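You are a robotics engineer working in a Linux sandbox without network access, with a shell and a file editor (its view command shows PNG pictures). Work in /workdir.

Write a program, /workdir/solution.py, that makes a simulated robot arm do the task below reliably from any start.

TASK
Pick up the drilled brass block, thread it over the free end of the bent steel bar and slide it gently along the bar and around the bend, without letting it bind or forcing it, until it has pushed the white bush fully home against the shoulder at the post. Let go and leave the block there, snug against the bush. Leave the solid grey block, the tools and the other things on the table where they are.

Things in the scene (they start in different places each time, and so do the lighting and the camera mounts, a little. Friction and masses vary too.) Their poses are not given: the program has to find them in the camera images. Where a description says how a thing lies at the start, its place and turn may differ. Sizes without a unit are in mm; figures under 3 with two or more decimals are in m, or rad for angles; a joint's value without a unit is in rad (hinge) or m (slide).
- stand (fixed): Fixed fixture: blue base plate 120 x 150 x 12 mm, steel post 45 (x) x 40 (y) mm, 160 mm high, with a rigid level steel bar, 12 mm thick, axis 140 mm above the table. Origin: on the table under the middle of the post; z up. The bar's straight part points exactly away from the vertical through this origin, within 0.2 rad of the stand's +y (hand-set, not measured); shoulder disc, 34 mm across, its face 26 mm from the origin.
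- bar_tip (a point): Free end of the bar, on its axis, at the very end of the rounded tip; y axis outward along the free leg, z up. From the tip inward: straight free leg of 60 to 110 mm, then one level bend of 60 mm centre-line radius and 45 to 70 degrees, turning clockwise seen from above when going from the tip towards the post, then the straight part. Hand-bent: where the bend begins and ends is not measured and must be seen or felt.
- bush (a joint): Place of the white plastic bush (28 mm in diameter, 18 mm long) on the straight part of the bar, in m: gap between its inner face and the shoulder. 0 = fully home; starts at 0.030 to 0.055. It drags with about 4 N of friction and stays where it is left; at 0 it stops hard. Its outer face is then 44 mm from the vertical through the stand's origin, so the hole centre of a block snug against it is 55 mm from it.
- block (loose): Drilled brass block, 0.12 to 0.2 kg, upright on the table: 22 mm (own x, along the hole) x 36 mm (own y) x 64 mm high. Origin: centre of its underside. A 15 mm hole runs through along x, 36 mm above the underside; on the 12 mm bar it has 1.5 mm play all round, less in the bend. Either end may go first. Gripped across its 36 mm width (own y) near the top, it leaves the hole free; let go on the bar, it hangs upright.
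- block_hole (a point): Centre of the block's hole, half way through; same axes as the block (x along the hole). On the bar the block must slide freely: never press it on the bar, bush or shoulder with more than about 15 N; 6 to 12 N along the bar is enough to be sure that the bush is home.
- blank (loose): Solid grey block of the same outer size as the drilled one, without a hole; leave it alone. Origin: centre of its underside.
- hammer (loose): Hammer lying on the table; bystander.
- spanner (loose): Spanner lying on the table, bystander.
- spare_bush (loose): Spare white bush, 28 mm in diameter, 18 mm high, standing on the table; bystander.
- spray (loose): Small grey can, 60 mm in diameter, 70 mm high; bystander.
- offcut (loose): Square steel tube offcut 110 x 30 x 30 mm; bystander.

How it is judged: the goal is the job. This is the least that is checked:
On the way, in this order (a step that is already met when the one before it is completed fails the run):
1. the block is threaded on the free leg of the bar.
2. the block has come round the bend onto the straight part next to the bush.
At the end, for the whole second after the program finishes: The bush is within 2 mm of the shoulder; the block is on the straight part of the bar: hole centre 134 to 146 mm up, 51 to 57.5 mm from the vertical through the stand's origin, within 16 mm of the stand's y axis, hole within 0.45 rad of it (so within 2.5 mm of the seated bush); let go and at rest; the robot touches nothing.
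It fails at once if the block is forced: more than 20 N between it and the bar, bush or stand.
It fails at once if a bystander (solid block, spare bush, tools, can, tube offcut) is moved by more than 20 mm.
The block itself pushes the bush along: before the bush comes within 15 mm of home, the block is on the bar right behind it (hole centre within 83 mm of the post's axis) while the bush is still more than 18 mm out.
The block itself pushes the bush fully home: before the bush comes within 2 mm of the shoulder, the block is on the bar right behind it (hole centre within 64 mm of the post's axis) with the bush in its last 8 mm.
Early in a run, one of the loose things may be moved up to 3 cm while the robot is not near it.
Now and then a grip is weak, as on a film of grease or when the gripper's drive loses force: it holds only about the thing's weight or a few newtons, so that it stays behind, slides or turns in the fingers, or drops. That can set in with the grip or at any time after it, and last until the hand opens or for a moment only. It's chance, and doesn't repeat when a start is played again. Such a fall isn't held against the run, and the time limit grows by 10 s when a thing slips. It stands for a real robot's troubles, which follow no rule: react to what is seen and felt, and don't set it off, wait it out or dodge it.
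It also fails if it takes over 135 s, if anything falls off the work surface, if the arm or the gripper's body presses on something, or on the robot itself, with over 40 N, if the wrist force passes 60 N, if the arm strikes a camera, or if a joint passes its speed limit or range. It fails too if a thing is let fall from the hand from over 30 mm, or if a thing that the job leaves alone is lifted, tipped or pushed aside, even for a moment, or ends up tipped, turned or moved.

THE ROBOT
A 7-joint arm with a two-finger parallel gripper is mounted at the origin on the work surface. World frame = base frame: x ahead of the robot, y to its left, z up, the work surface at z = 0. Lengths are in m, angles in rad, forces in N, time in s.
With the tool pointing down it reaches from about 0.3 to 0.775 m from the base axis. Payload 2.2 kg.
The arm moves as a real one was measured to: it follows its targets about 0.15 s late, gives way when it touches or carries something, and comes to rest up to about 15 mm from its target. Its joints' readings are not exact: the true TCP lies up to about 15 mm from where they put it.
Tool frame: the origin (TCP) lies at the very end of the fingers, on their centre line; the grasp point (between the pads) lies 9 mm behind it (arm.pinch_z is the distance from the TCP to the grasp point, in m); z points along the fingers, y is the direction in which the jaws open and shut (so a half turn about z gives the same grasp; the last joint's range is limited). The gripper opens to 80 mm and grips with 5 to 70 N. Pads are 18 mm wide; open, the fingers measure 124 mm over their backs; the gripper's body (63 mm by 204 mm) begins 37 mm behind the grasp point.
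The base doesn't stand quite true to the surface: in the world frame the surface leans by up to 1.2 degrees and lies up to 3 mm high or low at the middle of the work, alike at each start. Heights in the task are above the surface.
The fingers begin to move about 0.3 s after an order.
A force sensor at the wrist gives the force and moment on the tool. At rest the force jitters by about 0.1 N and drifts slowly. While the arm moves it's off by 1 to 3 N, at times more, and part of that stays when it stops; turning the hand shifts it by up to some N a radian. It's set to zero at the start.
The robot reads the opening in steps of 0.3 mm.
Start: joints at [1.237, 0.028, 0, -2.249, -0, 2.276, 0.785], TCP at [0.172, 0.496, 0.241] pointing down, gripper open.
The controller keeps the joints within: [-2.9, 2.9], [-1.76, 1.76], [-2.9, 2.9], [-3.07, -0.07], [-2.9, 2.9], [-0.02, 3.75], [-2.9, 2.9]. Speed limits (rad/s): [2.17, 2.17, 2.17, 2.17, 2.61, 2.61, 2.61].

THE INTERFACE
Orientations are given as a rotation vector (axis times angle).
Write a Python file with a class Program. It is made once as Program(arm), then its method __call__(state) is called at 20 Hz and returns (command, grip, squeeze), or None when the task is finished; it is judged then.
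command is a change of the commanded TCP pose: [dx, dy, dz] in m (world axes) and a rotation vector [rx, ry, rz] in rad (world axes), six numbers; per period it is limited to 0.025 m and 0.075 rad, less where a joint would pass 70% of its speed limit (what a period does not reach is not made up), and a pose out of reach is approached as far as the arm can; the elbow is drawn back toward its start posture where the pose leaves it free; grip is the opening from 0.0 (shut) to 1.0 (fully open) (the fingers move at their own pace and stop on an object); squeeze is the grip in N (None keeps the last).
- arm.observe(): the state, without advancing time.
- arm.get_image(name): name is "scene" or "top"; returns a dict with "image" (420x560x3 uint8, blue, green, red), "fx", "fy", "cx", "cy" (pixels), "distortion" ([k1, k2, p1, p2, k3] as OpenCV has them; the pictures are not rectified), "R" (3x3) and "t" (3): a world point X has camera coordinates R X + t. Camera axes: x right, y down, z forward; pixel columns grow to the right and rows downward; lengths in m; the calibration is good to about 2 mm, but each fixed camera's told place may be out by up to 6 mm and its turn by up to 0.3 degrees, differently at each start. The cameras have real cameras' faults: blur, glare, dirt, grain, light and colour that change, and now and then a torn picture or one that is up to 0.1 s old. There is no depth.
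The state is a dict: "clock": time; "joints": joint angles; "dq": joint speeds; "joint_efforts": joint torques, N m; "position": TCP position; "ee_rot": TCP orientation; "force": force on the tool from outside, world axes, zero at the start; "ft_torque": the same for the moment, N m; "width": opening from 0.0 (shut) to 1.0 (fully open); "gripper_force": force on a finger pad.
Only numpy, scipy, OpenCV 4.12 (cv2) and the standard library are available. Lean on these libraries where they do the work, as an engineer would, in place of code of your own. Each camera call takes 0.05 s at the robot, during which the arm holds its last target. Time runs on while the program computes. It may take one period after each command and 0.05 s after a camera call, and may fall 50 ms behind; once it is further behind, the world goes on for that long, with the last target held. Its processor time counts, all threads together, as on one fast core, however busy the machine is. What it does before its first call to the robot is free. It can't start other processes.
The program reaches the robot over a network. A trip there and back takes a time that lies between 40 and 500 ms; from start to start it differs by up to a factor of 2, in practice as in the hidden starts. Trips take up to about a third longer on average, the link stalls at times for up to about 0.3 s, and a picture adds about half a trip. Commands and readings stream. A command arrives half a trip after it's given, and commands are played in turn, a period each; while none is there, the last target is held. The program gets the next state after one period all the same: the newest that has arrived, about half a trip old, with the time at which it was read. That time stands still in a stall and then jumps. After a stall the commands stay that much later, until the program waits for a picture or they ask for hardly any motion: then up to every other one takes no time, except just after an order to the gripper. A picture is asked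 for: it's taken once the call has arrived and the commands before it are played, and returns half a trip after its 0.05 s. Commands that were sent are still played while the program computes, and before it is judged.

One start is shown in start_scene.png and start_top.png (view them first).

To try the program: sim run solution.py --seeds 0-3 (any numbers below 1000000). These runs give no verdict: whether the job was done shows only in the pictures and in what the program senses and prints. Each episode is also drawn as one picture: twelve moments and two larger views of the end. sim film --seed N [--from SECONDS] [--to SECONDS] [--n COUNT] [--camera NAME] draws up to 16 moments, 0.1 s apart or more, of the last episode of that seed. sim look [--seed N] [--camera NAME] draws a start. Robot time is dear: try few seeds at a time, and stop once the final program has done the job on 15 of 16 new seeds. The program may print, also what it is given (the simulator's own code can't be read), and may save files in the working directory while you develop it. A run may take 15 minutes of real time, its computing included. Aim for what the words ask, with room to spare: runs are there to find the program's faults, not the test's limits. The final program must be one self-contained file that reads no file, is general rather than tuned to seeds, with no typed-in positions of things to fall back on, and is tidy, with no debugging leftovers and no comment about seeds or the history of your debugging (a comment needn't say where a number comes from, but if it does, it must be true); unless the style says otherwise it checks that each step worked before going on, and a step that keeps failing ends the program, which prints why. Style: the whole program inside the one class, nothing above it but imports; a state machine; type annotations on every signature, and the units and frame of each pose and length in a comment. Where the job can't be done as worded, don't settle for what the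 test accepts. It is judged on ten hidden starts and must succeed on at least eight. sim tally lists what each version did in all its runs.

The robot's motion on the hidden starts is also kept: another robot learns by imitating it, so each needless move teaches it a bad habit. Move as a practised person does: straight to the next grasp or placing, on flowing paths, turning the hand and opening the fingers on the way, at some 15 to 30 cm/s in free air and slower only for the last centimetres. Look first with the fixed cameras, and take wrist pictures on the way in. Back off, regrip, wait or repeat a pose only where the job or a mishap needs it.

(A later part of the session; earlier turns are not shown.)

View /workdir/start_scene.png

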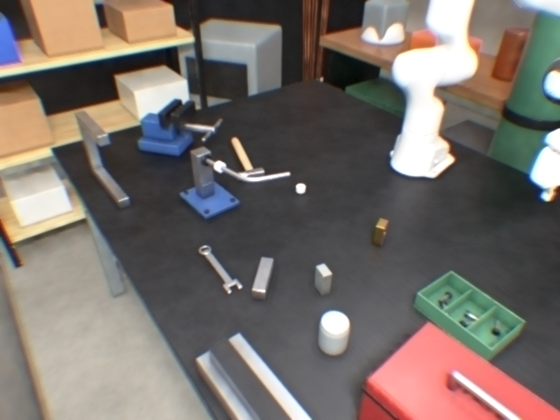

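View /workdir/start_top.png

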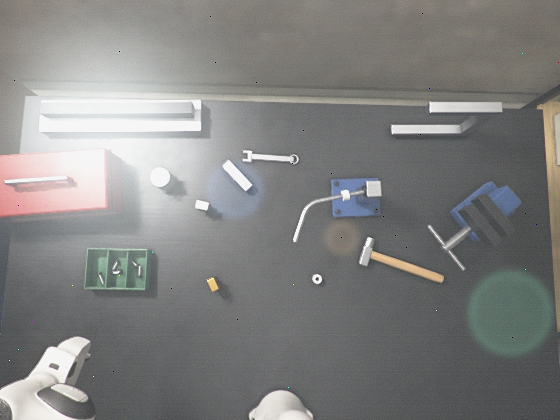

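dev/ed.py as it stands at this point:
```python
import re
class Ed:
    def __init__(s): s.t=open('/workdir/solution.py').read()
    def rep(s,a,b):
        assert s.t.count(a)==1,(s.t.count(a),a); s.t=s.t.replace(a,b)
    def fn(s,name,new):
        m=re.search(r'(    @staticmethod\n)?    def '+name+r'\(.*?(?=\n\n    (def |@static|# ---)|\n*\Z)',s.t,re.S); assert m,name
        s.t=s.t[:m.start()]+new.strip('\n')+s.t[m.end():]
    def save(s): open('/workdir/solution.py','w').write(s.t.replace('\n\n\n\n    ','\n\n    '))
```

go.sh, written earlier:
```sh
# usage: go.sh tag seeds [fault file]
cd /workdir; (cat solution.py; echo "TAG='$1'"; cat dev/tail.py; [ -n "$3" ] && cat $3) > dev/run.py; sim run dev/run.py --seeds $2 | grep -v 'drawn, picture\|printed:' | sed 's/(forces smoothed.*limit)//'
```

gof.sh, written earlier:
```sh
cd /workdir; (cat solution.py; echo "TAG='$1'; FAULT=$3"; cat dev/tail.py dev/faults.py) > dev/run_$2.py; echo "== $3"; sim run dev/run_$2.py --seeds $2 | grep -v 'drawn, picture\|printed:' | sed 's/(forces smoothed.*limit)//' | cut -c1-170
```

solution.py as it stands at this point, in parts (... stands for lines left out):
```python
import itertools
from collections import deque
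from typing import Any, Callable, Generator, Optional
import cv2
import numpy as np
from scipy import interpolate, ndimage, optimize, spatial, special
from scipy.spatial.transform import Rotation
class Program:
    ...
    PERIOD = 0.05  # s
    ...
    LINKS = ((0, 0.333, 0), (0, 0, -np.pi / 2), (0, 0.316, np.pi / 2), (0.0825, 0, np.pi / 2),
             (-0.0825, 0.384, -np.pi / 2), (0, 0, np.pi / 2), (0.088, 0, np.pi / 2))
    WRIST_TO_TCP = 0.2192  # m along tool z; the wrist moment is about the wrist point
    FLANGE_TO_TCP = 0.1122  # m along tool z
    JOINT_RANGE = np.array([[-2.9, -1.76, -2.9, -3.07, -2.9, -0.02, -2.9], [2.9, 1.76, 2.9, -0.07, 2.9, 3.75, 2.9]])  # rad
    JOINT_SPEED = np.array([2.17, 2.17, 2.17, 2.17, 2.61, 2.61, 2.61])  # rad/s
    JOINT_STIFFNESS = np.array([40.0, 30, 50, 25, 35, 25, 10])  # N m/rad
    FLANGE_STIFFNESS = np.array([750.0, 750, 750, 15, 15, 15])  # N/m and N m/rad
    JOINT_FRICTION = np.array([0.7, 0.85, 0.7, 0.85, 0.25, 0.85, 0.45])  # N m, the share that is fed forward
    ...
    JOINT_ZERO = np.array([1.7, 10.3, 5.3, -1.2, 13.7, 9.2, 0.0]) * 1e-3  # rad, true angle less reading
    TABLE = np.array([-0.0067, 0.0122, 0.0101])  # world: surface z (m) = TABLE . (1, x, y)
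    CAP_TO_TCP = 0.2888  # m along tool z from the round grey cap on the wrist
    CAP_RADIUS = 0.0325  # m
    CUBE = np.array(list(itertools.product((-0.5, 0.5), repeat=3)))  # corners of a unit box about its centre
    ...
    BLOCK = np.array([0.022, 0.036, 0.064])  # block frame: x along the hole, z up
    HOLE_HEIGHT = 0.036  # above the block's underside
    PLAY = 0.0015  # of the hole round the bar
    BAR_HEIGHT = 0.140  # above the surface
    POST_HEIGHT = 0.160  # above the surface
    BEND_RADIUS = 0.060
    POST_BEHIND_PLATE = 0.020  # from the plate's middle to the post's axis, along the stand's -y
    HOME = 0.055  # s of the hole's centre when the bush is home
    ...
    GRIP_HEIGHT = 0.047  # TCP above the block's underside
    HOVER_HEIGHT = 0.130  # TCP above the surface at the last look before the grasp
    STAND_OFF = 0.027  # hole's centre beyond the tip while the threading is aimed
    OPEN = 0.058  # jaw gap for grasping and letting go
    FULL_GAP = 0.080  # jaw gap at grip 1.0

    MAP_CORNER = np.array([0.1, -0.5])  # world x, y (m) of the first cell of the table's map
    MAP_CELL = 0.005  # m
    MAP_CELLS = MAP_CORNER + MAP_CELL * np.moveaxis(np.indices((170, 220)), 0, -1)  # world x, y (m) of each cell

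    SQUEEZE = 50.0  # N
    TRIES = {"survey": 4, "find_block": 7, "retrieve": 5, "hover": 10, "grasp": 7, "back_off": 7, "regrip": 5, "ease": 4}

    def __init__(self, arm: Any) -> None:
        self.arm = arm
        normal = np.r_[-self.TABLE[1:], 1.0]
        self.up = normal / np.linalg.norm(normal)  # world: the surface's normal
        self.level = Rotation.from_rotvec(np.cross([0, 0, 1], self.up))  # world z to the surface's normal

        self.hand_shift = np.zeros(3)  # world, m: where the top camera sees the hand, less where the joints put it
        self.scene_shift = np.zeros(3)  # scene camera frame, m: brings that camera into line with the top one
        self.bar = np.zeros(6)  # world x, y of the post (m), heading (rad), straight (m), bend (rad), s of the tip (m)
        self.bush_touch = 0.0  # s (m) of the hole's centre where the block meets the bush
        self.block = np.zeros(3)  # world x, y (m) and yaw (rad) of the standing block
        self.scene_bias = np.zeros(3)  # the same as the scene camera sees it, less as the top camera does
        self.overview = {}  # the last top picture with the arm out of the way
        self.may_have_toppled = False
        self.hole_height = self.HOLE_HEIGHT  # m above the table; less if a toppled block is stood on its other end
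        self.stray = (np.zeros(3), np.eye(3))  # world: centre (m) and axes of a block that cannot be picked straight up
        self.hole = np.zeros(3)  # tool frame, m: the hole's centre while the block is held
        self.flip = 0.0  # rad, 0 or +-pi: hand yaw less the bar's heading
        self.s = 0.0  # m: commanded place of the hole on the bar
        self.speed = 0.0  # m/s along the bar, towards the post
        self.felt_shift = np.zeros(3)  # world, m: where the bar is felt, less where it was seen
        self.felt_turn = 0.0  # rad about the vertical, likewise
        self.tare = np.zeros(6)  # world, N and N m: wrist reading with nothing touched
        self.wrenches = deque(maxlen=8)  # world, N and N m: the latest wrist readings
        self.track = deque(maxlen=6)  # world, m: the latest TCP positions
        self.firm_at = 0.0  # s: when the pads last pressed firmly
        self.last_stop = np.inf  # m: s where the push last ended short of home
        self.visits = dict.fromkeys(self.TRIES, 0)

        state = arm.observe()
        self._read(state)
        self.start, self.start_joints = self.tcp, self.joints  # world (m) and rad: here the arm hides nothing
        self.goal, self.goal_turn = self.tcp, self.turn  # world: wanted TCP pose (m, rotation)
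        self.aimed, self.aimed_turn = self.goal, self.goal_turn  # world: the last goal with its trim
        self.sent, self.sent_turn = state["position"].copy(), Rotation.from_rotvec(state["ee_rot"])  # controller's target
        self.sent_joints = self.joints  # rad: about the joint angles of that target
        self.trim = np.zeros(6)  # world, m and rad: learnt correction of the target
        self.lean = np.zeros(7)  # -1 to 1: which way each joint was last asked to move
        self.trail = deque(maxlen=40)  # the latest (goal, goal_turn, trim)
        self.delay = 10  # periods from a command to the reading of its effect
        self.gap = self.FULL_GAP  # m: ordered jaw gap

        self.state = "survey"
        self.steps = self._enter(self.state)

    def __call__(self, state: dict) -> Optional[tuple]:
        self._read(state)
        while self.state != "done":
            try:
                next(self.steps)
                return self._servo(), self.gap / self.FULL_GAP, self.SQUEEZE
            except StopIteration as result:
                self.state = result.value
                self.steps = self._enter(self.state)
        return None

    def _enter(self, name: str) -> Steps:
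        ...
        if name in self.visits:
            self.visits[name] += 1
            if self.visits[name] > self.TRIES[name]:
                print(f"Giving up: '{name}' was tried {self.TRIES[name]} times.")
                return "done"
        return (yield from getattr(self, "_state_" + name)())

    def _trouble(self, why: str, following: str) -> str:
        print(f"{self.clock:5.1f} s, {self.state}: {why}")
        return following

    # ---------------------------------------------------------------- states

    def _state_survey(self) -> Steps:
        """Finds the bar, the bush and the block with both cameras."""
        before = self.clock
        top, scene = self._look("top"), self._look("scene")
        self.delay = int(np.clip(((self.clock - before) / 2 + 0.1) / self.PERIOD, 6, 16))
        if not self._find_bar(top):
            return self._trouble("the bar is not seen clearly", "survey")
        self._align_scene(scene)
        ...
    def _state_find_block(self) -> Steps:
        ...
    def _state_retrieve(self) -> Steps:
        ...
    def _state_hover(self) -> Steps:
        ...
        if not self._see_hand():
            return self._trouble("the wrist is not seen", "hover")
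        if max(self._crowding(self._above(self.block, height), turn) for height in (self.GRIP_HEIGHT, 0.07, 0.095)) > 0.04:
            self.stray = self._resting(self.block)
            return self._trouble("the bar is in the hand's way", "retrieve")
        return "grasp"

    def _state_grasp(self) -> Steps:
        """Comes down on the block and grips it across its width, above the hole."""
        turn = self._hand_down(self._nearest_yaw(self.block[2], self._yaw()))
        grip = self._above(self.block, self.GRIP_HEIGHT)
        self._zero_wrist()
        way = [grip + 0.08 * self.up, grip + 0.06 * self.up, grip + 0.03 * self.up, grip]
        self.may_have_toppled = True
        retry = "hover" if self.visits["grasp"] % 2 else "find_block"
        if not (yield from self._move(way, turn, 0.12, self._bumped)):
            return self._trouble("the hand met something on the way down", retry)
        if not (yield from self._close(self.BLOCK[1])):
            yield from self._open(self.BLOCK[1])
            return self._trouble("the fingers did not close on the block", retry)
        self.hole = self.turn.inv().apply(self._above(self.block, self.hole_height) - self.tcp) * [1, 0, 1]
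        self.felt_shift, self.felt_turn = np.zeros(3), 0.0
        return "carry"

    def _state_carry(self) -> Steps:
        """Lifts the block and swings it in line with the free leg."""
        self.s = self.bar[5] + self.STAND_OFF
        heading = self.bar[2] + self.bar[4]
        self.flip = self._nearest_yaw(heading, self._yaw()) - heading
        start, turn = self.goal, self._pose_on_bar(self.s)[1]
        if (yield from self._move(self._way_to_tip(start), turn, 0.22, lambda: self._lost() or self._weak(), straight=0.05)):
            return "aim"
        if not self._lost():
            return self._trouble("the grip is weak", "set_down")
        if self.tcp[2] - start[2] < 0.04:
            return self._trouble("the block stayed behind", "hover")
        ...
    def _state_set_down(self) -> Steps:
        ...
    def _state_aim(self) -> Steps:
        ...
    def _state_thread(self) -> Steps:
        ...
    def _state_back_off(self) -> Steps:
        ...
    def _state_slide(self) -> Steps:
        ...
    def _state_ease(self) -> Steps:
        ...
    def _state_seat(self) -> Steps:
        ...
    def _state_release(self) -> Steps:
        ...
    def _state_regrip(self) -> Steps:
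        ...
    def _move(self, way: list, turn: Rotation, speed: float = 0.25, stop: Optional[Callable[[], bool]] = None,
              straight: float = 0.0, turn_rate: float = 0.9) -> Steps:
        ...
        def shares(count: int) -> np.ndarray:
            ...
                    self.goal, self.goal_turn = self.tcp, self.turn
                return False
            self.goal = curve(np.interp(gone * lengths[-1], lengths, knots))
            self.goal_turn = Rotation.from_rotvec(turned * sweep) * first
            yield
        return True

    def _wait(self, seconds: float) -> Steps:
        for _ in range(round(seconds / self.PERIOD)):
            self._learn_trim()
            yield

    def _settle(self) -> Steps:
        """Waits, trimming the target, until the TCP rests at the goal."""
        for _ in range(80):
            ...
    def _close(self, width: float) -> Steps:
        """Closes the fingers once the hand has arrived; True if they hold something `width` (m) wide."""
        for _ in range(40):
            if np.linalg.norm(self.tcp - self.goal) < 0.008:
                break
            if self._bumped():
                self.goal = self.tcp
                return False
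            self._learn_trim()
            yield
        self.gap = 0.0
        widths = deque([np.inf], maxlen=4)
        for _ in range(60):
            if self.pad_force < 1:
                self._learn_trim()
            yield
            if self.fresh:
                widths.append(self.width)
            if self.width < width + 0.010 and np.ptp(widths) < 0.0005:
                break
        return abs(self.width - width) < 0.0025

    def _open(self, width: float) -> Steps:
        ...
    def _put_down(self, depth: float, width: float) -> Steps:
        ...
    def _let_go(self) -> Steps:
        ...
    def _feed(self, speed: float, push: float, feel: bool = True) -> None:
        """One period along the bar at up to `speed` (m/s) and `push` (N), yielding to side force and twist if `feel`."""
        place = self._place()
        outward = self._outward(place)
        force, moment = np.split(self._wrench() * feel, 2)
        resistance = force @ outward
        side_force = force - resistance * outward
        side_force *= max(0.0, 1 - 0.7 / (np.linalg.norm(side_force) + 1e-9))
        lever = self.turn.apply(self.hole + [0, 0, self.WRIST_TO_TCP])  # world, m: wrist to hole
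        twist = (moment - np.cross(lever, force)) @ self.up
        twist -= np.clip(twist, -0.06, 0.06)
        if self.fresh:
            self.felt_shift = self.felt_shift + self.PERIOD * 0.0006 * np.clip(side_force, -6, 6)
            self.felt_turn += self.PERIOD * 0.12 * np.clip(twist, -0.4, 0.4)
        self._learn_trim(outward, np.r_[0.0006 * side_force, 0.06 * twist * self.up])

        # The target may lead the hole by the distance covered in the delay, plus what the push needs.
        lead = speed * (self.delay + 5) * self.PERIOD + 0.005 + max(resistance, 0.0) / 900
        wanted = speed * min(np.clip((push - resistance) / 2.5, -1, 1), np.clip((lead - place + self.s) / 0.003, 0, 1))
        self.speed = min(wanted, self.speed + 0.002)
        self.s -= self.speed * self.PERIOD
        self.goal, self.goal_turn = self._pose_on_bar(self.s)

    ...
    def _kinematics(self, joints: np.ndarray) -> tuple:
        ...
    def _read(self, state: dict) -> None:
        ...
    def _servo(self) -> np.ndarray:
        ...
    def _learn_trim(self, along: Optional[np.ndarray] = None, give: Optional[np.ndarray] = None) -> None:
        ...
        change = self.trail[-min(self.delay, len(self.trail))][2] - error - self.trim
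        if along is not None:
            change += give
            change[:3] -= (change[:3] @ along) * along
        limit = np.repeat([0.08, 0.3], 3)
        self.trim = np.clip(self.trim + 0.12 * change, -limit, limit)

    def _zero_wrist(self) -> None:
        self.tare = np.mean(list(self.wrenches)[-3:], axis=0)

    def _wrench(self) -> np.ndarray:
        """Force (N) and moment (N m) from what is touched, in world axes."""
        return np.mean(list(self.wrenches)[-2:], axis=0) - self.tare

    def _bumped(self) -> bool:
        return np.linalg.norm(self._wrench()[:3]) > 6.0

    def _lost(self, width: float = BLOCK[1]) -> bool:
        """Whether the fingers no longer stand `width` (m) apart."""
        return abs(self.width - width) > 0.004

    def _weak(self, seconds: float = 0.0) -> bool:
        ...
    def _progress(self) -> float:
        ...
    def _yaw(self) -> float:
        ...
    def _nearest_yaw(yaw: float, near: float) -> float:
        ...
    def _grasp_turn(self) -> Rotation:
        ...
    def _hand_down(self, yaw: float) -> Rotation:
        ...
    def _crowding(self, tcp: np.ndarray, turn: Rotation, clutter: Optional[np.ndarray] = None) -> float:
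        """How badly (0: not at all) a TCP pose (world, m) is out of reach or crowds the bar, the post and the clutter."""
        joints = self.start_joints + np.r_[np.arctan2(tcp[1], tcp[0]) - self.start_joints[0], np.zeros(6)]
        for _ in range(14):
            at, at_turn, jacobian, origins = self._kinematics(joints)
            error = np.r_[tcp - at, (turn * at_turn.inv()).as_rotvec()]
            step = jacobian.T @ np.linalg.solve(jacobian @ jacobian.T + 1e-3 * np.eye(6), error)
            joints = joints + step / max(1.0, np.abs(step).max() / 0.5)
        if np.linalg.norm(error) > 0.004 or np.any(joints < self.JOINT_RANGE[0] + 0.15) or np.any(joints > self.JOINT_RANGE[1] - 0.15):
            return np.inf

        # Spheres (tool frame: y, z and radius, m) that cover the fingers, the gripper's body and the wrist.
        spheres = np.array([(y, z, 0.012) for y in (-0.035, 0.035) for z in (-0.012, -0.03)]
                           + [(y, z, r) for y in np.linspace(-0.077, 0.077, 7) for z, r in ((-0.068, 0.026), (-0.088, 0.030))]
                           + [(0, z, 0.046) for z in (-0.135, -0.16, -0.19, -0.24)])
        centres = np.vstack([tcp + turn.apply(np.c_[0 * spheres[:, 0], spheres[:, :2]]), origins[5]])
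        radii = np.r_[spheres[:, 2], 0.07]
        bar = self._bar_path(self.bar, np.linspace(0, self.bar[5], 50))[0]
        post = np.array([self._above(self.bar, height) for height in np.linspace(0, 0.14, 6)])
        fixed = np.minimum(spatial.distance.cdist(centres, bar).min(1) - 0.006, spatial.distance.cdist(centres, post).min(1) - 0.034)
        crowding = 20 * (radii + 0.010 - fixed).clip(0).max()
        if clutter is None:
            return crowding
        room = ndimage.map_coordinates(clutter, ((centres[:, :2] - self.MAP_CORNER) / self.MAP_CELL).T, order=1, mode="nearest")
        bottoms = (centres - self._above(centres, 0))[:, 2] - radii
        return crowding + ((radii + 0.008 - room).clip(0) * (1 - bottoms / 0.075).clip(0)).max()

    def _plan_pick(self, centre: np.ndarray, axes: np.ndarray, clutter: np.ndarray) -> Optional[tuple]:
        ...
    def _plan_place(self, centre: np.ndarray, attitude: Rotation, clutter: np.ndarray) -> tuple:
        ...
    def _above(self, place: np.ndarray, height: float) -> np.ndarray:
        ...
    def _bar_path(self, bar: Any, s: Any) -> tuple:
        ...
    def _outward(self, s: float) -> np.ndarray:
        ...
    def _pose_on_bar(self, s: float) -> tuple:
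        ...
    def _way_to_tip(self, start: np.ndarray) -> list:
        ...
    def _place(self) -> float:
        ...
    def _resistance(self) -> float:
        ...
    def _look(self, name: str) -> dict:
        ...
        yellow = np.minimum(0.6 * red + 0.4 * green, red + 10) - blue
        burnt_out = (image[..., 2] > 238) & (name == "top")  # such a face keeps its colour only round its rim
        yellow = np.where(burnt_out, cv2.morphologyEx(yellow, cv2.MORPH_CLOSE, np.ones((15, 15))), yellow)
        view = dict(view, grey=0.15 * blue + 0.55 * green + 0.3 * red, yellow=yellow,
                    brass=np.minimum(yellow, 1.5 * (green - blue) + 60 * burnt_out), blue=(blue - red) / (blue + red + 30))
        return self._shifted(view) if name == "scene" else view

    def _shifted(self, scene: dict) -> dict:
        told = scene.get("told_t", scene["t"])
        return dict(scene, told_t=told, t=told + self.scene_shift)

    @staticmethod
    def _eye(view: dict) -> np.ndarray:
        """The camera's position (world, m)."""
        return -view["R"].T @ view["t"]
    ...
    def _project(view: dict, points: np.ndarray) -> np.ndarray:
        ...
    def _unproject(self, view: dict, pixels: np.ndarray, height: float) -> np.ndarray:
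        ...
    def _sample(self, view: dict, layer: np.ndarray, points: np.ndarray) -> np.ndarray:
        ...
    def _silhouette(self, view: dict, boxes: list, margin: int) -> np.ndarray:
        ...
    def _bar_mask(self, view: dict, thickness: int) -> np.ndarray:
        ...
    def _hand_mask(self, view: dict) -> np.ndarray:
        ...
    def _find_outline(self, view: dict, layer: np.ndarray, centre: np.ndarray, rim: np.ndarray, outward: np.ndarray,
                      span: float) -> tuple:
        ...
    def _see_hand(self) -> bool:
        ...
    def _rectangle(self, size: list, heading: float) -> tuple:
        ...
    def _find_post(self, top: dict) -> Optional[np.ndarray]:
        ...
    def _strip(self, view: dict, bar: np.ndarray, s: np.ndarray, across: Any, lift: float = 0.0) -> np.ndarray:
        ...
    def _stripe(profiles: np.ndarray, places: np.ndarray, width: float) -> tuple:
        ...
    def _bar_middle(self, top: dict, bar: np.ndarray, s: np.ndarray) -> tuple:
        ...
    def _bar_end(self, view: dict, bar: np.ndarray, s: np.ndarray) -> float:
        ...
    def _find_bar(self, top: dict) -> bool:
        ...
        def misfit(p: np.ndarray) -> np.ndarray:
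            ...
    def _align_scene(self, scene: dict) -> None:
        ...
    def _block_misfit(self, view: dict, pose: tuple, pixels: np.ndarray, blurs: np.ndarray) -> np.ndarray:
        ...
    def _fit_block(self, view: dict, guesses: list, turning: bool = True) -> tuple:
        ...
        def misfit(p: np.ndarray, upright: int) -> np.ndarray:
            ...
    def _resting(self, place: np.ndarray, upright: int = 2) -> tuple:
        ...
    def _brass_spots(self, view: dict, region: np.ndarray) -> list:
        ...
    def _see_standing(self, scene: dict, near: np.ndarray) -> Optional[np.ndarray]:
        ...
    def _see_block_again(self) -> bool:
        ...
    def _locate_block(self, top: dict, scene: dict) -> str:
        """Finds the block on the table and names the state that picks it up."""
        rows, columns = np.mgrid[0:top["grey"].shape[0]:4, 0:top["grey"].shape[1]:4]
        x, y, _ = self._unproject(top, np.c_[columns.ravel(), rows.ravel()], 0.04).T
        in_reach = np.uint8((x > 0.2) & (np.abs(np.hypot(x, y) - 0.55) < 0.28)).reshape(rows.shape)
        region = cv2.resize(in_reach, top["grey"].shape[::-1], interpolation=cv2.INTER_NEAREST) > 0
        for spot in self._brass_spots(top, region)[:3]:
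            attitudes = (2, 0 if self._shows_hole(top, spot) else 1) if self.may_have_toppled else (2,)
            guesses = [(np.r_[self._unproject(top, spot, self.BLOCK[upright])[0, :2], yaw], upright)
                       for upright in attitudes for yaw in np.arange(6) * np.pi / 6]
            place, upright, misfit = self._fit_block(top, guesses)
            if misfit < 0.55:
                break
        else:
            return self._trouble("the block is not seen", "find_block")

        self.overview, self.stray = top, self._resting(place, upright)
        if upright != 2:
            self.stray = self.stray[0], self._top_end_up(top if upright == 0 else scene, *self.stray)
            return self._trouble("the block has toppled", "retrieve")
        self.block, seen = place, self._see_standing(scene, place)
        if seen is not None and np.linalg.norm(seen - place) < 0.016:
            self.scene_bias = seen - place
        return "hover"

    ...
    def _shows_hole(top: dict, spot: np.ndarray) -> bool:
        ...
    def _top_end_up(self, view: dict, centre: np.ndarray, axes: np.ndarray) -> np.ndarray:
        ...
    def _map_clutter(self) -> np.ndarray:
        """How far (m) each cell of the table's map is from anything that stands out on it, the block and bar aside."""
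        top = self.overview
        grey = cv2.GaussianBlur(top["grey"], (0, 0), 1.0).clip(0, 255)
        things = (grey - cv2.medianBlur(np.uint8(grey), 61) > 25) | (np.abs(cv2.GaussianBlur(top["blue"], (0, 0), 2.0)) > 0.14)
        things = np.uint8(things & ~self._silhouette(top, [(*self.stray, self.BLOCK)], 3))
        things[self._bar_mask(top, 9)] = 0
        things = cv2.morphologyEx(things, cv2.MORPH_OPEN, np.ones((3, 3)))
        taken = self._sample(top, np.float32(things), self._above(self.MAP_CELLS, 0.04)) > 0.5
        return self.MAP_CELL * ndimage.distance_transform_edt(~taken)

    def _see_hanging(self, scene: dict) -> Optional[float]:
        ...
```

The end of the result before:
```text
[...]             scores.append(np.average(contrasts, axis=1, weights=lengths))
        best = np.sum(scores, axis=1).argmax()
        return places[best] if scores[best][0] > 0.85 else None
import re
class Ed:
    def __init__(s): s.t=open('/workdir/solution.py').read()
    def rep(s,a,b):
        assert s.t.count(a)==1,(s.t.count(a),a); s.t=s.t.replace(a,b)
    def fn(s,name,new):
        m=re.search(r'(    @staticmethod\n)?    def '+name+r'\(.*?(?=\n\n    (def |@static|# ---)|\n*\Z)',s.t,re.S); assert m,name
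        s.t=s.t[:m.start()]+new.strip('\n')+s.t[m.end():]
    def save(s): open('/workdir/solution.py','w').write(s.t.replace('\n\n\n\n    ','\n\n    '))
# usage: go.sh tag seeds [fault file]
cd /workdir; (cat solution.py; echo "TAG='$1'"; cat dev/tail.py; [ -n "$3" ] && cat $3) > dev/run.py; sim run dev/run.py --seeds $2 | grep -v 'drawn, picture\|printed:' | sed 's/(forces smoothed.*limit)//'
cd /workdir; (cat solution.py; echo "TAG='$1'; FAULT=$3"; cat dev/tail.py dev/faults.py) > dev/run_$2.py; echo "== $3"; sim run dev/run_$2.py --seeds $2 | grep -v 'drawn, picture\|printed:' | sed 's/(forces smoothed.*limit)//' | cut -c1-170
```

```bash
cd /workdir && cp solution.py dev/solution_prev.py && cat > dev/e_final.py <<'EOF'
import sys; sys.path.insert(0,'dev')
from ed import Ed
e=Ed()
e.rep('''        wanted = speed * min(np.clip((push - resistance) / 2.5, -1, 1), np.clip((lead - place + self.s) / 0.003, 0, 1))
''','''        by_force = np.clip((push - resistance) / 2.5, -1, 1)
        by_lead = np.clip((lead - place + self.s) / 0.003, 0.3 * self.fresh, 1)
        wanted = speed * min(by_force, by_lead)
''')
e.rep('''# The target may lead the hole by the distance covered in the delay, plus what the push needs.''',
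'''# The target leads the hole by the distance covered in the delay plus what the push needs; beyond that it creeps.''')
e.rep('''self.overview = {}  # the last top picture with the arm out of the way''',
'''self.overview = ({}, ())  # the last top picture with the arm out of the way, and the block's pose in it''')
e.rep('''        self.overview, self.stray = top, self._resting(place, upright)
''','''        self.stray = self._resting(place, upright)
        self.overview = top, self.stray
''')
e.rep('''        top = self.overview
''','''        top, block = self.overview
''')
e.rep("[(*self.stray, self.BLOCK)], 3))","[(*block, self.BLOCK)], 3))")
e.fn('_state_grasp','''
    def _state_grasp(self) -> Steps:
        """Comes down with the open fingers either side of the block, above the hole."""
        turn = self._hand_down(self._nearest_yaw(self.block[2], self._yaw()))
        grip = self._above(self.block, self.GRIP_HEIGHT)
        self._zero_wrist()
        way = [grip + 0.08 * self.up, grip + 0.06 * self.up, grip + 0.03 * self.up, grip]
        self.may_have_toppled = True
        if not (yield from self._move(way, turn, 0.12, self._bumped)):
            return self._trouble("the hand met something on the way down", self._second_look())
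        return "grip"

    def _state_grip(self) -> Steps:
        """Grips the standing block across its width."""
        if not (yield from self._close(self.BLOCK[1])):
            yield from self._open(self.BLOCK[1])
            return self._trouble("the fingers did not close on the block", self._second_look())
        if self._weak():
            yield from self._open(self.BLOCK[1])
            return self._trouble("the grip is weak", "grip")
        self.hole = self.turn.inv().apply(self._above(self.block, self.hole_height) - self.tcp) * [1, 0, 1]
        self.felt_shift, self.felt_turn = np.zeros(3), 0.0
        return "carry"
''')
e.rep('''    def _trouble(self, why: str, following: str) -> str:
        print(f"{self.clock:5.1f} s, {self.state}: {why}")
        return following
''','''    def _trouble(self, why: str, following: str) -> str:
        """Reports what went wrong and hands on the name of the state that deals with it."""
        print(f"{self.clock:5.1f} s, {self.state}: {why}")
        return following

    def _second_look(self) -> str:
        """The state that follows a failed grasp: a look from close by and a full search take turns."""
        return "hover" if self.visits["grasp"] % 2 else "find_block"
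''')
e.rep('''    TRIES = {"survey": 4, "find_block": 7, "retrieve": 5, "hover": 10, "grasp": 7, "back_off": 7, "regrip": 5, "ease": 4}''',
'''    TRIES = {"survey": 4, "find_block": 7, "retrieve": 5, "hover": 10, "grasp": 7, "grip": 10,
             "back_off": 7, "regrip": 5, "ease": 4}''')
e.rep("widths = deque([np.inf], maxlen=4)","widths = deque([self.FULL_GAP], maxlen=4)")
# docstrings
e.rep('''    def _wait(self, seconds: float) -> Steps:
''','''    def _wait(self, seconds: float) -> Steps:
        """Holds the goal, trimming the target."""
''')
e.rep('''    def _zero_wrist(self) -> None:
''','''    def _zero_wrist(self) -> None:
        """Takes the present wrist reading for that of touching nothing."""
''')
e.rep('''    def _bumped(self) -> bool:
''','''    def _bumped(self) -> bool:
        """Whether the hand has run into something."""
''')
e.rep('''    def _shifted(self, scene: dict) -> dict:
''','''    def _shifted(self, scene: dict) -> dict:
        """The scene picture with its camera's place (m) corrected."""
''')
e.rep('''    def __call__(self, state: dict) -> Optional[tuple]:
''','''    def __call__(self, state: dict) -> Optional[tuple]:
        """One period: the pose change (world, m and rad), the opening and the squeeze (N), or None at the end."""
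''')
e.save()
EOF
python3 dev/e_final.py; awk 'length>125{print FILENAME": "FNR": "length": "$0}' solution.py
```

```text
solution.py: 385: 127:             return self._trouble("the block is not seen on the bar", "find_block" if self.s > self.bar[5] - 0.04 else "regrip")
solution.py: 647: 135:         if np.linalg.norm(error) > 0.004 or np.any(joints < self.JOINT_RANGE[0] + 0.15) or np.any(joints > self.JOINT_RANGE[1] - 0.15):
solution.py: 652: 126:                            + [(y, z, r) for y in np.linspace(-0.077, 0.077, 7) for z, r in ((-0.068, 0.026), (-0.088, 0.030))]
solution.py: 658: 133:         fixed = np.minimum(spatial.distance.cdist(centres, bar).min(1) - 0.006, spatial.distance.cdist(centres, post).min(1) - 0.034)
solution.py: 662: 128:         room = ndimage.map_coordinates(clutter, ((centres[:, :2] - self.MAP_CORNER) / self.MAP_CELL).T, order=1, mode="nearest")
solution.py: 748: 126:         """Bezier control points (world, m) of the TCP from a grip on the table up to the tip, wide enough to miss the bar."""
solution.py: 752: 132:             way = [start + [0, 0, 0.12], np.r_[start[:2], end[2] + 0.02] + swing * outward, end + (0.06 + swing / 2) * outward, end]
solution.py: 850: 138:             contrast = self._sample(view, layer, centres + rim - gap * outward) - self._sample(view, layer, centres + rim + gap * outward)
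solution.py: 873: 126:         """Rim points (world, m, about its middle) and normals of a level rectangle with size[0] (m) along `heading` (rad)."""
solution.py: 902: 126:         post = [x, y] - self.POST_BEHIND_PLATE * np.array([np.cos(heading), np.sin(heading)]) + self.POST_HEIGHT * self.up[:2]
solution.py: 928: 128:         offset, strength = self._stripe(ndimage.gaussian_filter1d(self._strip(top, bar, s, across), 1.0, axis=0), across, 0.012)
solution.py: 930: 136:         return points[:, :2] + offset[:, None] * np.c_[-np.sin(heading), np.cos(heading)], (strength / np.median(strength)).clip(0.3, 1)
solution.py: 946: 130:         grid = np.meshgrid(post[2] + np.linspace(-0.26, 0.26, 27), np.arange(0.10, 0.22, 0.005), np.radians(np.arange(44, 73, 4)))
solution.py: 1015: 130:         The yaw is kept unless `turning`. Gives the best such pair and the share of the colour pattern that it leaves unexplained.
solution.py: 1061: 133:         places = [near] + [np.r_[self._unproject(scene, spots[0], height)[0, :2], near[2]] for height in np.linspace(0.03, 0.065, 6)]
solution.py: 1116: 127:         things = (grey - cv2.medianBlur(np.uint8(grey), 61) > 25) | (np.abs(cv2.GaussianBlur(top["blue"], (0, 0), 2.0)) > 0.14)
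```

```bash
cd /workdir && cat > dev/e_wrap.py <<'EOF'
import sys; sys.path.insert(0,'dev')
from ed import Ed
e=Ed()
e.rep('''            return self._trouble("the block is not seen on the bar", "find_block" if self.s > self.bar[5] - 0.04 else "regrip")''',
'''            near_tip = self.s > self.bar[5] - 0.04
            return self._trouble("the block is not seen on the bar", "find_block" if near_tip else "regrip")''')
e.rep('''        if np.linalg.norm(error) > 0.004 or np.any(joints < self.JOINT_RANGE[0] + 0.15) or np.any(joints > self.JOINT_RANGE[1] - 0.15):''',
'''        to_limit = np.minimum(joints - self.JOINT_RANGE[0], self.JOINT_RANGE[1] - joints).min()  # rad
        if np.linalg.norm(error) > 0.004 or to_limit < 0.15:''')
e.rep('''        spheres = np.array([(y, z, 0.012) for y in (-0.035, 0.035) for z in (-0.012, -0.03)]
                           + [(y, z, r) for y in np.linspace(-0.077, 0.077, 7) for z, r in ((-0.068, 0.026), (-0.088, 0.030))]
                           + [(0, z, 0.046) for z in (-0.135, -0.16, -0.19, -0.24)])
''','''        fingers = [(y, z, 0.012) for y in (-0.035, 0.035) for z in (-0.012, -0.03)]
        body = [(y, z, r) for y in np.linspace(-0.077, 0.077, 7) for z, r in ((-0.068, 0.026), (-0.088, 0.030))]
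        spheres = np.array(fingers + body + [(0, z, 0.046) for z in (-0.135, -0.16, -0.19, -0.24)])
''')
e.rep('''        fixed = np.minimum(spatial.distance.cdist(centres, bar).min(1) - 0.006, spatial.distance.cdist(centres, post).min(1) - 0.034)''',
'''        fixed = np.minimum(spatial.distance.cdist(centres, bar).min(1) - 0.006,
                           spatial.distance.cdist(centres, post).min(1) - 0.034)''')
e.rep('''        room = ndimage.map_coordinates(clutter, ((centres[:, :2] - self.MAP_CORNER) / self.MAP_CELL).T, order=1, mode="nearest")''',
'''        cells = (centres[:, :2] - self.MAP_CORNER) / self.MAP_CELL
        room = ndimage.map_coordinates(clutter, cells.T, order=1, mode="nearest")''')
e.rep("from a grip on the table up to the tip, wide enough to miss the bar.","from a grip on the table to the tip, wide of the bar.")
e.rep('''            way = [start + [0, 0, 0.12], np.r_[start[:2], end[2] + 0.02] + swing * outward, end + (0.06 + swing / 2) * outward, end]''',
'''            way = [start + [0, 0, 0.12], np.r_[start[:2], end[2] + 0.02] + swing * outward,
                   end + (0.06 + swing / 2) * outward, end]''')
e.rep('''            contrast = self._sample(view, layer, centres + rim - gap * outward) - self._sample(view, layer, centres + rim + gap * outward)''',
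'''            contrast = (self._sample(view, layer, centres + rim - gap * outward)
                        - self._sample(view, layer, centres + rim + gap * outward))''')
e.rep("Rim points (world, m, about its middle) and normals of a level rectangle with size[0] (m) along `heading` (rad).","Rim (world, m, about its middle) and normals of a level rectangle with size[0] (m) along `heading` (rad).")
e.rep('''        post = [x, y] - self.POST_BEHIND_PLATE * np.array([np.cos(heading), np.sin(heading)]) + self.POST_HEIGHT * self.up[:2]''',
'''        foot = [x, y] - self.POST_BEHIND_PLATE * np.array([np.cos(heading), np.sin(heading)])
        post = foot + self.POST_HEIGHT * self.up[:2]''')
e.rep('''        offset, strength = self._stripe(ndimage.gaussian_filter1d(self._strip(top, bar, s, across), 1.0, axis=0), across, 0.012)''',
'''        strip = ndimage.gaussian_filter1d(self._strip(top, bar, s, across), 1.0, axis=0)
        offset, strength = self._stripe(strip, across, 0.012)''')
e.rep('''        return points[:, :2] + offset[:, None] * np.c_[-np.sin(heading), np.cos(heading)], (strength / np.median(strength)).clip(0.3, 1)''',
'''        middle = points[:, :2] + offset[:, None] * np.c_[-np.sin(heading), np.cos(heading)]
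        return middle, (strength / np.median(strength)).clip(0.3, 1)''')
e.rep('''np.arange(0.10, 0.22, 0.005), np.radians(np.arange(44, 73, 4)))''','''np.arange(0.10, 0.22, 0.005),
                           np.radians(np.arange(44, 73, 4)))''')
e.rep("Gives the best such pair and the share of the colour pattern that it leaves unexplained.","Gives the best such pair and the unexplained share of the colour pattern.")
e.rep('''        places = [near] + [np.r_[self._unproject(scene, spots[0], height)[0, :2], near[2]] for height in np.linspace(0.03, 0.065, 6)]''',
'''        places = [near] + [np.r_[self._unproject(scene, spots[0], height)[0, :2], near[2]]
                           for height in np.linspace(0.03, 0.065, 6)]''')
e.rep('''        things = (grey - cv2.medianBlur(np.uint8(grey), 61) > 25) | (np.abs(cv2.GaussianBlur(top["blue"], (0, 0), 2.0)) > 0.14)
        things = np.uint8(things & ~self._silhouette(top, [(*block, self.BLOCK)], 3))''',
'''        bright = grey - cv2.medianBlur(np.uint8(grey), 61) > 25
        coloured = np.abs(cv2.GaussianBlur(top["blue"], (0, 0), 2.0)) > 0.14
        things = np.uint8((bright | coloured) & ~self._silhouette(top, [(*block, self.BLOCK)], 3))''')
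e.save()
EOF
python3 dev/e_wrap.py; awk 'length>125{print FNR": "length}' solution.py; python3 -m pyflakes solution.py 2>&1 | head; cat dev/faults.py | head -80; sh dev/go.sh F 143; sh dev/gof.sh F 20 "('drop',('carry',20))"
```

```text
class Program(Program):
    on=False; used=False; n=0
    def fault(s,st):
        kind,arg=FAULT
        if kind=='aim' and s.state=='aim' and not s.used:
            s.used=True; o=s._outward(s.bar[5]); s.felt_shift=s.felt_shift+arg[0]*np.cross(s.up,o)+arg[1]*s.up
        if kind in('weak','grease') and not s.used and s.state in('slide','seat') and s._place()<s.bush_touch+arg[0]: s.used=s.on=True
        if kind=='drop' and not s.used and s.state==arg[0]:
            s.n+=1
            if s.n>arg[1]: s.used=s.on=True
        if s.on and s.gap>0: s.on=False
        if kind=='grease' and s.on:
            if s.n==0: s.p0=s._place()
            s.n+=1
            if s.n>arg[1]: s.on=False; s.mask=14
            st=dict(st,gripper_force=50.,width=.445 if s._place()>s.bush_touch-.021 else .25)
        elif getattr(s,'mask',0)>0: s.mask-=1; st=dict(st,gripper_force=50.,width=.445)
        return st
    def fault_out(s,o):
        if not s.on: return o
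        if FAULT[0]=='weak': return o[0],o[1],5.
        return o[0],.47 if FAULT[0]=='grease' else .52,o[2]
class Program(Program):
    def fault(s,st):
        if FAULT[0]=='hole' and s.state=='aim' and not s.used: s.used=True; s.hole=s.hole+[FAULT[1],0,0]
        if FAULT[0]=='weakair' and not s.used and s.state==FAULT[1][0]:
            s.n+=1
            if s.n>FAULT[1][1]: s.used=True; s.k=4
        if getattr(s,'k',0)>0: s.k-=1; st=dict(st,gripper_force=8.)
        return super().fault(st)
seed 143: ran (60.89 s, 1.18 s of it while the program computed)
  peaks : {'wrist_N': 10.02, 'joint_speed': 0.48}
      [1.0] survey 
      [1.1] hover bar [0.698, -0.123, 1.668, 0.156, 0.844, 0.283] bush 95.9 blk [0.621, 0.163, 2.801] dsc [3.5, 2.4, -0.0] delay 11
      5.0 s, hover: the bar is in the hand's way
      [5.0] retrieve 
     10.0 s, retrieve: the block is not where it was
      [10.0] hover bar [0.698, -0.123, 1.668, 0.156, 0.844, 0.283] bush 95.9 blk [0.631, 0.19, 2.801] dsc [3.5, 2.4, -0.0] delay 11
     13.4 s, hover: the bar is in the hand's way
      [13.4] retrieve 
      [30.6] hover bar [0.698, -0.123, 1.668, 0.156, 0.844, 0.283] bush 95.9 blk [0.415, 0.185, 2.801] dsc [3.5, 2.4, -0.0] delay 11
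      [35.1] grasp hand [0.7, 3.0, 0.0] blk [0.415, 0.185, 2.801]
      [36.2] grip 
      [37.7] carry hole [0.4, -0.0, 12.7] err [0.3, -0.0, 1.6]
      [39.3] aim 
      [40.0] thread hand [2.0, 2.3, 0.0] felt [0.0, 0.0, 0.0] touch 0.0
      [43.2] slide felt [0.0, 0.0, 0.0] 0.0 place 280.3 res -0.1
      [51.1] seat felt [0.8, 0.1, -0.1] 0.0 place 103.5 res -0.1
      [57.1] release felt [1.7, 0.2, 0.1] -3.8 place 51.8 res 9.0
     59.3 s: the bush is home and the block hangs against it.
      [59.3] done hang 56.0 0.00
      key 66077
1 run
== ('drop',('carry',20))
seed 20: ran (97.83 s, 1.12 s of it while the program computed)
  peaks : {'wrist_N': 9.92, 'joint_speed': 0.71}
      [1.0] survey 
      [1.1] hover bar [0.565, -0.236, 1.54, 0.132, 1.21, 0.268] bush 101.9 blk [0.48, 0.239, 1.616] dsc [6.3, 7.3, 0.2] delay 12
      [4.8] grasp hand [-0.5, -2.7, 0.0] blk [0.479, 0.216, 1.616]
      [6.0] grip 
      [7.3] carry hole [-1.3, -0.0, 9.5] err [0.7, 1.2, -1.5]
      9.1 s, carry: the grip is weak
      [9.1] set_down 
      9.2 s, set_down: the block fell
      [9.2] find_block 
     13.5 s, find_block: the block has toppled
      [13.5] retrieve 
      [32.9] find_block 
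     37.0 s, find_block: the block has toppled
      [37.0] retrieve 
      [55.9] hover bar [0.565, -0.236, 1.54, 0.132, 1.21, 0.268] bush 101.9 blk [0.415, 0.18, -1.456] dsc [6.3, 7.3, 0.2] delay 12
      [60.8] grasp hand [-0.5, -2.7, 0.0] blk [0.41, 0.179, -1.456]
      [62.0] grip 
      [63.4] carry hole [-0.4, -0.0, 13.4] err [0.4, 0.4, 2.4]
      [65.5] aim 
      [66.2] thread hand [-0.3, -3.2, 0.0] felt [0.0, 0.0, 0.0] touch 0.0
     70.0 s, thread: the tip missed the hole
      [70.0] back_off 
      [71.5] thread hand [-0.3, -3.2, 0.0] felt [1.2, 2.6, 2.3] touch 0.0
     75.3 s, thread: the tip missed the hole
      [75.3] back_off 
      [76.8] thread hand [-0.3, -3.2, 0.0] felt [1.0, 1.9, 6.3] touch 0.0
      [80.2] slide felt [1.0, 1.9, 6.3] 0.0 place 266.0 res 0.2
      [87.6] seat felt [1.7, 2.1, 6.8] 0.0 place 109.0 res 0.3
      [94.0] release felt [1.8, 2.1, 7.2] -1.8 place 50.8 res 8.9
     96.2 s: the bush is home and the block hangs against it.
      [96.2] done hang 52.0 0.00
      key 11504
1 run
```

```bash
cd /workdir && sim run solution.py --seeds 200-203
```

```text
seed 200: ran (31.27 s, 0.34 s of it while the program computed)
  peaks (forces smoothed over 0.04 s; joint_speed as a share of its limit): {'wrist_N': 10.65, 'joint_speed': 0.42}
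  printed:
     29.8 s: the bush is home and the block hangs against it.
seed 201: ran (29.12 s, 0.31 s of it while the program computed)
  peaks (forces smoothed over 0.04 s; joint_speed as a share of its limit): {'wrist_N': 10.12, 'joint_speed': 0.46}
  printed:
     27.7 s: the bush is home and the block hangs against it.
seed 202: ran (5.27 s, 0.38 s of it while the program computed)
  peaks (forces smoothed over 0.04 s; joint_speed as a share of its limit): {'wrist_N': 0.05, 'joint_speed': 0.0}
  printed:
      0.8 s, survey: the bar is not seen clearly
      1.8 s, survey: the bar is not seen clearly
      2.7 s, survey: the bar is not seen clearly
      3.8 s, survey: the bar is not seen clearly
    Giving up: 'survey' was tried 4 times.
seed 203: ran (31.09 s, 0.36 s of it while the program computed)
  peaks (forces smoothed over 0.04 s; joint_speed as a share of its limit): {'wrist_N': 11.24, 'joint_speed': 0.5}
  printed:
     29.6 s: the bush is home and the block hangs against it.
seed 200 drawn, picture: /workdir/pics/film_94_200.png
seed 201 drawn, picture: /workdir/pics/film_94_201.png
seed 203 drawn, picture: /workdir/pics/film_94_203.png
4 run
```

```bash
cd /workdir && sim look --seed 202 --camera top; cat dev/vb.py; cat dev/off.py; ls dev; ls data | head -20
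```

View /workdir/pics/film_94_200.png

```text
picture: /workdir/pics/look_2.png
from off import *
T=[]
for f in sum([sorted(glob.glob(a)) for a in sys.argv[1:]],[]):
    log,ims=pickle.load(open(f,'rb')); a=Fake(ims); p=Program(a); top,sc=p._look('top'),p._look('scene')
    ok=p._find_bar(top); ok2=p._align_scene(sc); sc=p._shifted(sc); col=[]
    P=p._bar_path(p.bar,np.r_[np.linspace(0,p.bar[5],25),p.bush_touch-.011])[0]; P[0,2]+=.02
    for c in(top,sc):
        u=proj(c,P); m=(u.max(0)+u.min(0))/2; S=3.4
        im=cv2.warpAffine(c['image'],np.array([[S,0,240-S*m[0]],[0,S,130-S*m[1]]]),(480,260),flags=cv2.INTER_CUBIC)
        for q in u: cv2.circle(im,tuple(np.int32(np.round(((q-m)*S+[240,130])*16))),16,(0,0,255),-1,cv2.LINE_AA,4)
        col.append(im)
    cv2.putText(col[0],f'{f[5:-4]} {ok} {ok2}',(2,14),0,.5,(0,255,0)); T.append(np.vstack(col))
while len(T)%4: T.append(T[0]*0)
cv2.imwrite('pics/a.png',np.vstack([np.hstack(T[i:i+4]) for i in range(0,len(T),4)]))
from u import *
sys.path.insert(0,'.')
from solution import Program
np.set_printoptions(precision=3,suppress=True,linewidth=200)
class Fake:
    pinch_z=.0088
    def __init__(s,ims): s.ims=ims; s.i=0; s.st=ims[0]['st']
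    def observe(s): return s.st
    def get_image(s,n):
        while s.ims[s.i]['name']!=n: s.i+=1
        c=s.ims[s.i]; s.i+=1; s.st=c['st']; return {k:c[k] for k in('image','fx','fy','cx','cy','distortion','R','t')}
if __name__=='__main__':
  import time
  for f in sorted(glob.glob(sys.argv[1])):
    log,ims=pickle.load(open(f,'rb')); a=Fake(ims); p=Program(a); t=time.process_time()
    g=p._state_survey()
    try: next(g); next(g); r='retry'
    except StopIteration as e: r=e.value
    print(f[5:],r,p.bar,round(p.bush_touch,4),p.block,(p.scene_bias)*1e3,p.scene_shift*1e3,getattr(p,"dbg",""),round(time.process_time()-t,2))
cal.py
cal2.py
crops.py
e_final.py
e_wrap.py
ed.py
exp1.py
exp2.py
exp3.py
faults.py
go.sh
gof.sh
ident.py
lg.py
o.py
off.py
pl.py
probe.py
probe2.py
run.py
run_12.py
run_13.py
run_14.py
run_143.py
run_15.py
run_16.py
run_17.py
run_18.py
run_19.py
run_20.py
run_21.py
run_22.py
run_23.py
solution_prev.py
surro.py
t1.py
t2.py
t3.py
t4.py
t5.py
t6.py
tail.py
u.py
v1.py
v2.py
v3.py
v4.py
vb.py
vi.py
vis.py
vs.py
W.npy
cal.npy
cal2.npy
e1_0138.pkl
e1_0277.pkl
e1_0507.pkl
e2_0277.pkl
e3_0133.pkl
e3_0304.pkl
e3_0353.pkl
e3_0364.pkl
p0.pkl
p1.pkl
p2.pkl
p3.pkl
rF_11504.pkl
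rF_66077.pkl
ra_13841.pkl
ra_27748.pkl
ra_36110.pkl
```

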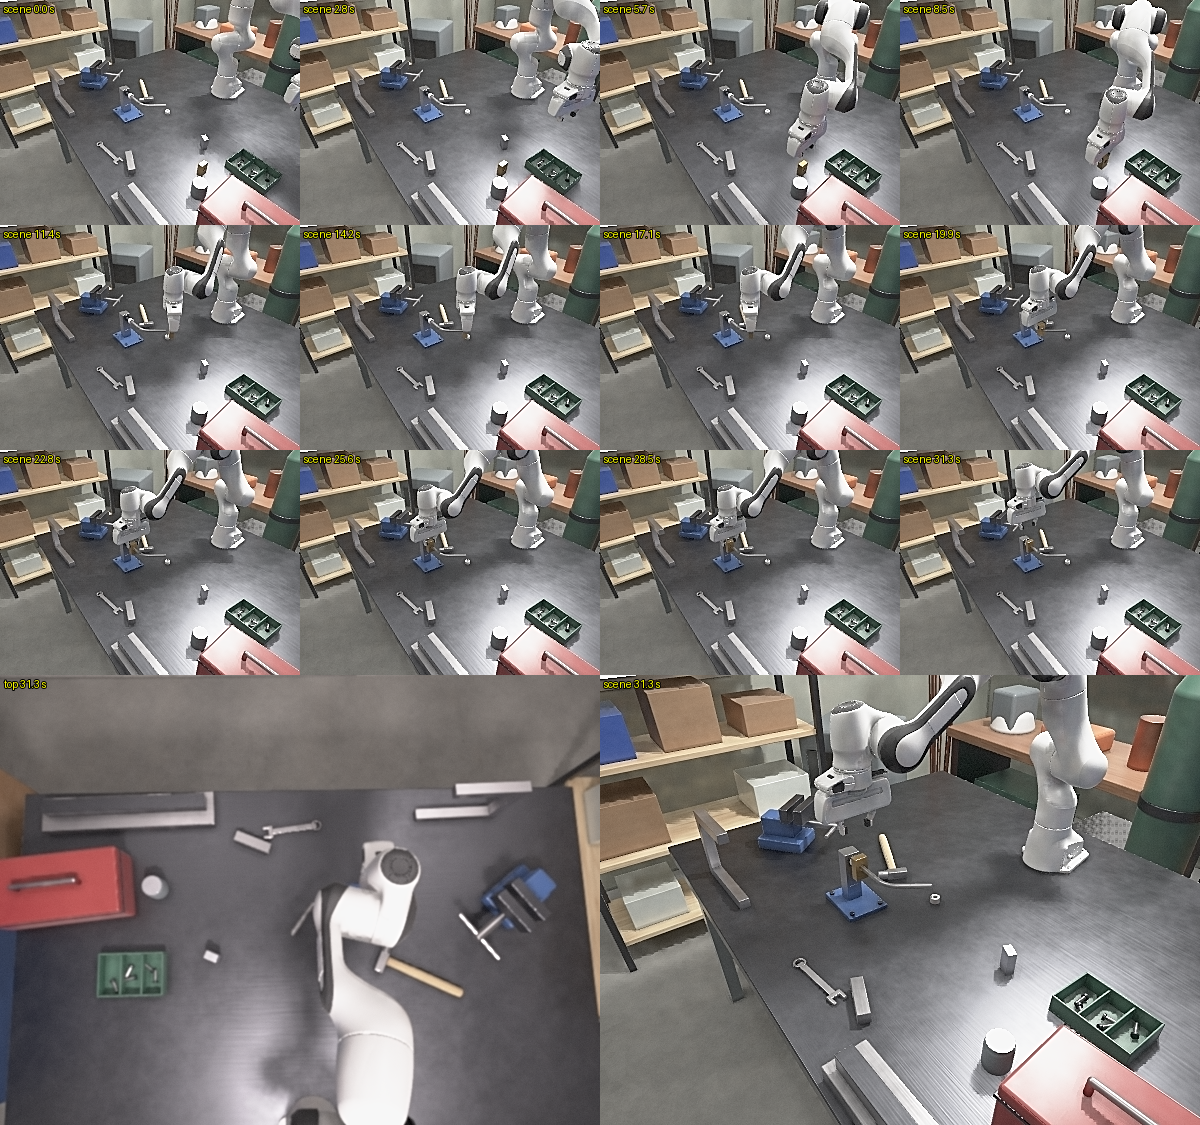

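View /workdir/pics/look_2.png

```bash
cd /workdir && sh dev/go.sh G 202; ls data/rG*; cat dev/probe2.py
```

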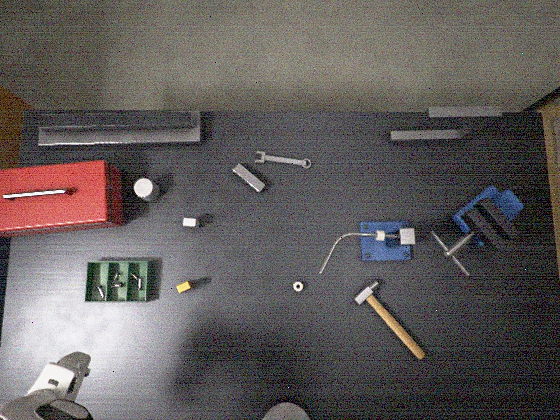

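```text
seed 202: ran (5.3 s, 0.41 s of it while the program computed)
  peaks : {'wrist_N': 0.05, 'joint_speed': 0.0}
      0.8 s, survey: the bar is not seen clearly
      1.8 s, survey: the bar is not seen clearly
      2.7 s, survey: the bar is not seen clearly
      3.8 s, survey: the bar is not seen clearly
    Giving up: 'survey' was tried 4 times.
      [3.8] done 
      key 16487
1 run
data/rG_16487.pkl
import pickle
class Program:
    def __init__(s, arm): s.arm=arm
    def __call__(s, st):
        ims=[dict(s.arm.get_image(c),name=c,st=s.arm.observe()) for c in('top','scene')]
        k='%05d'%(abs(ims[0]['t'][0])*1e6); pickle.dump(([],ims),open(f'data/s_{k}.pkl','wb')); print(k)
```

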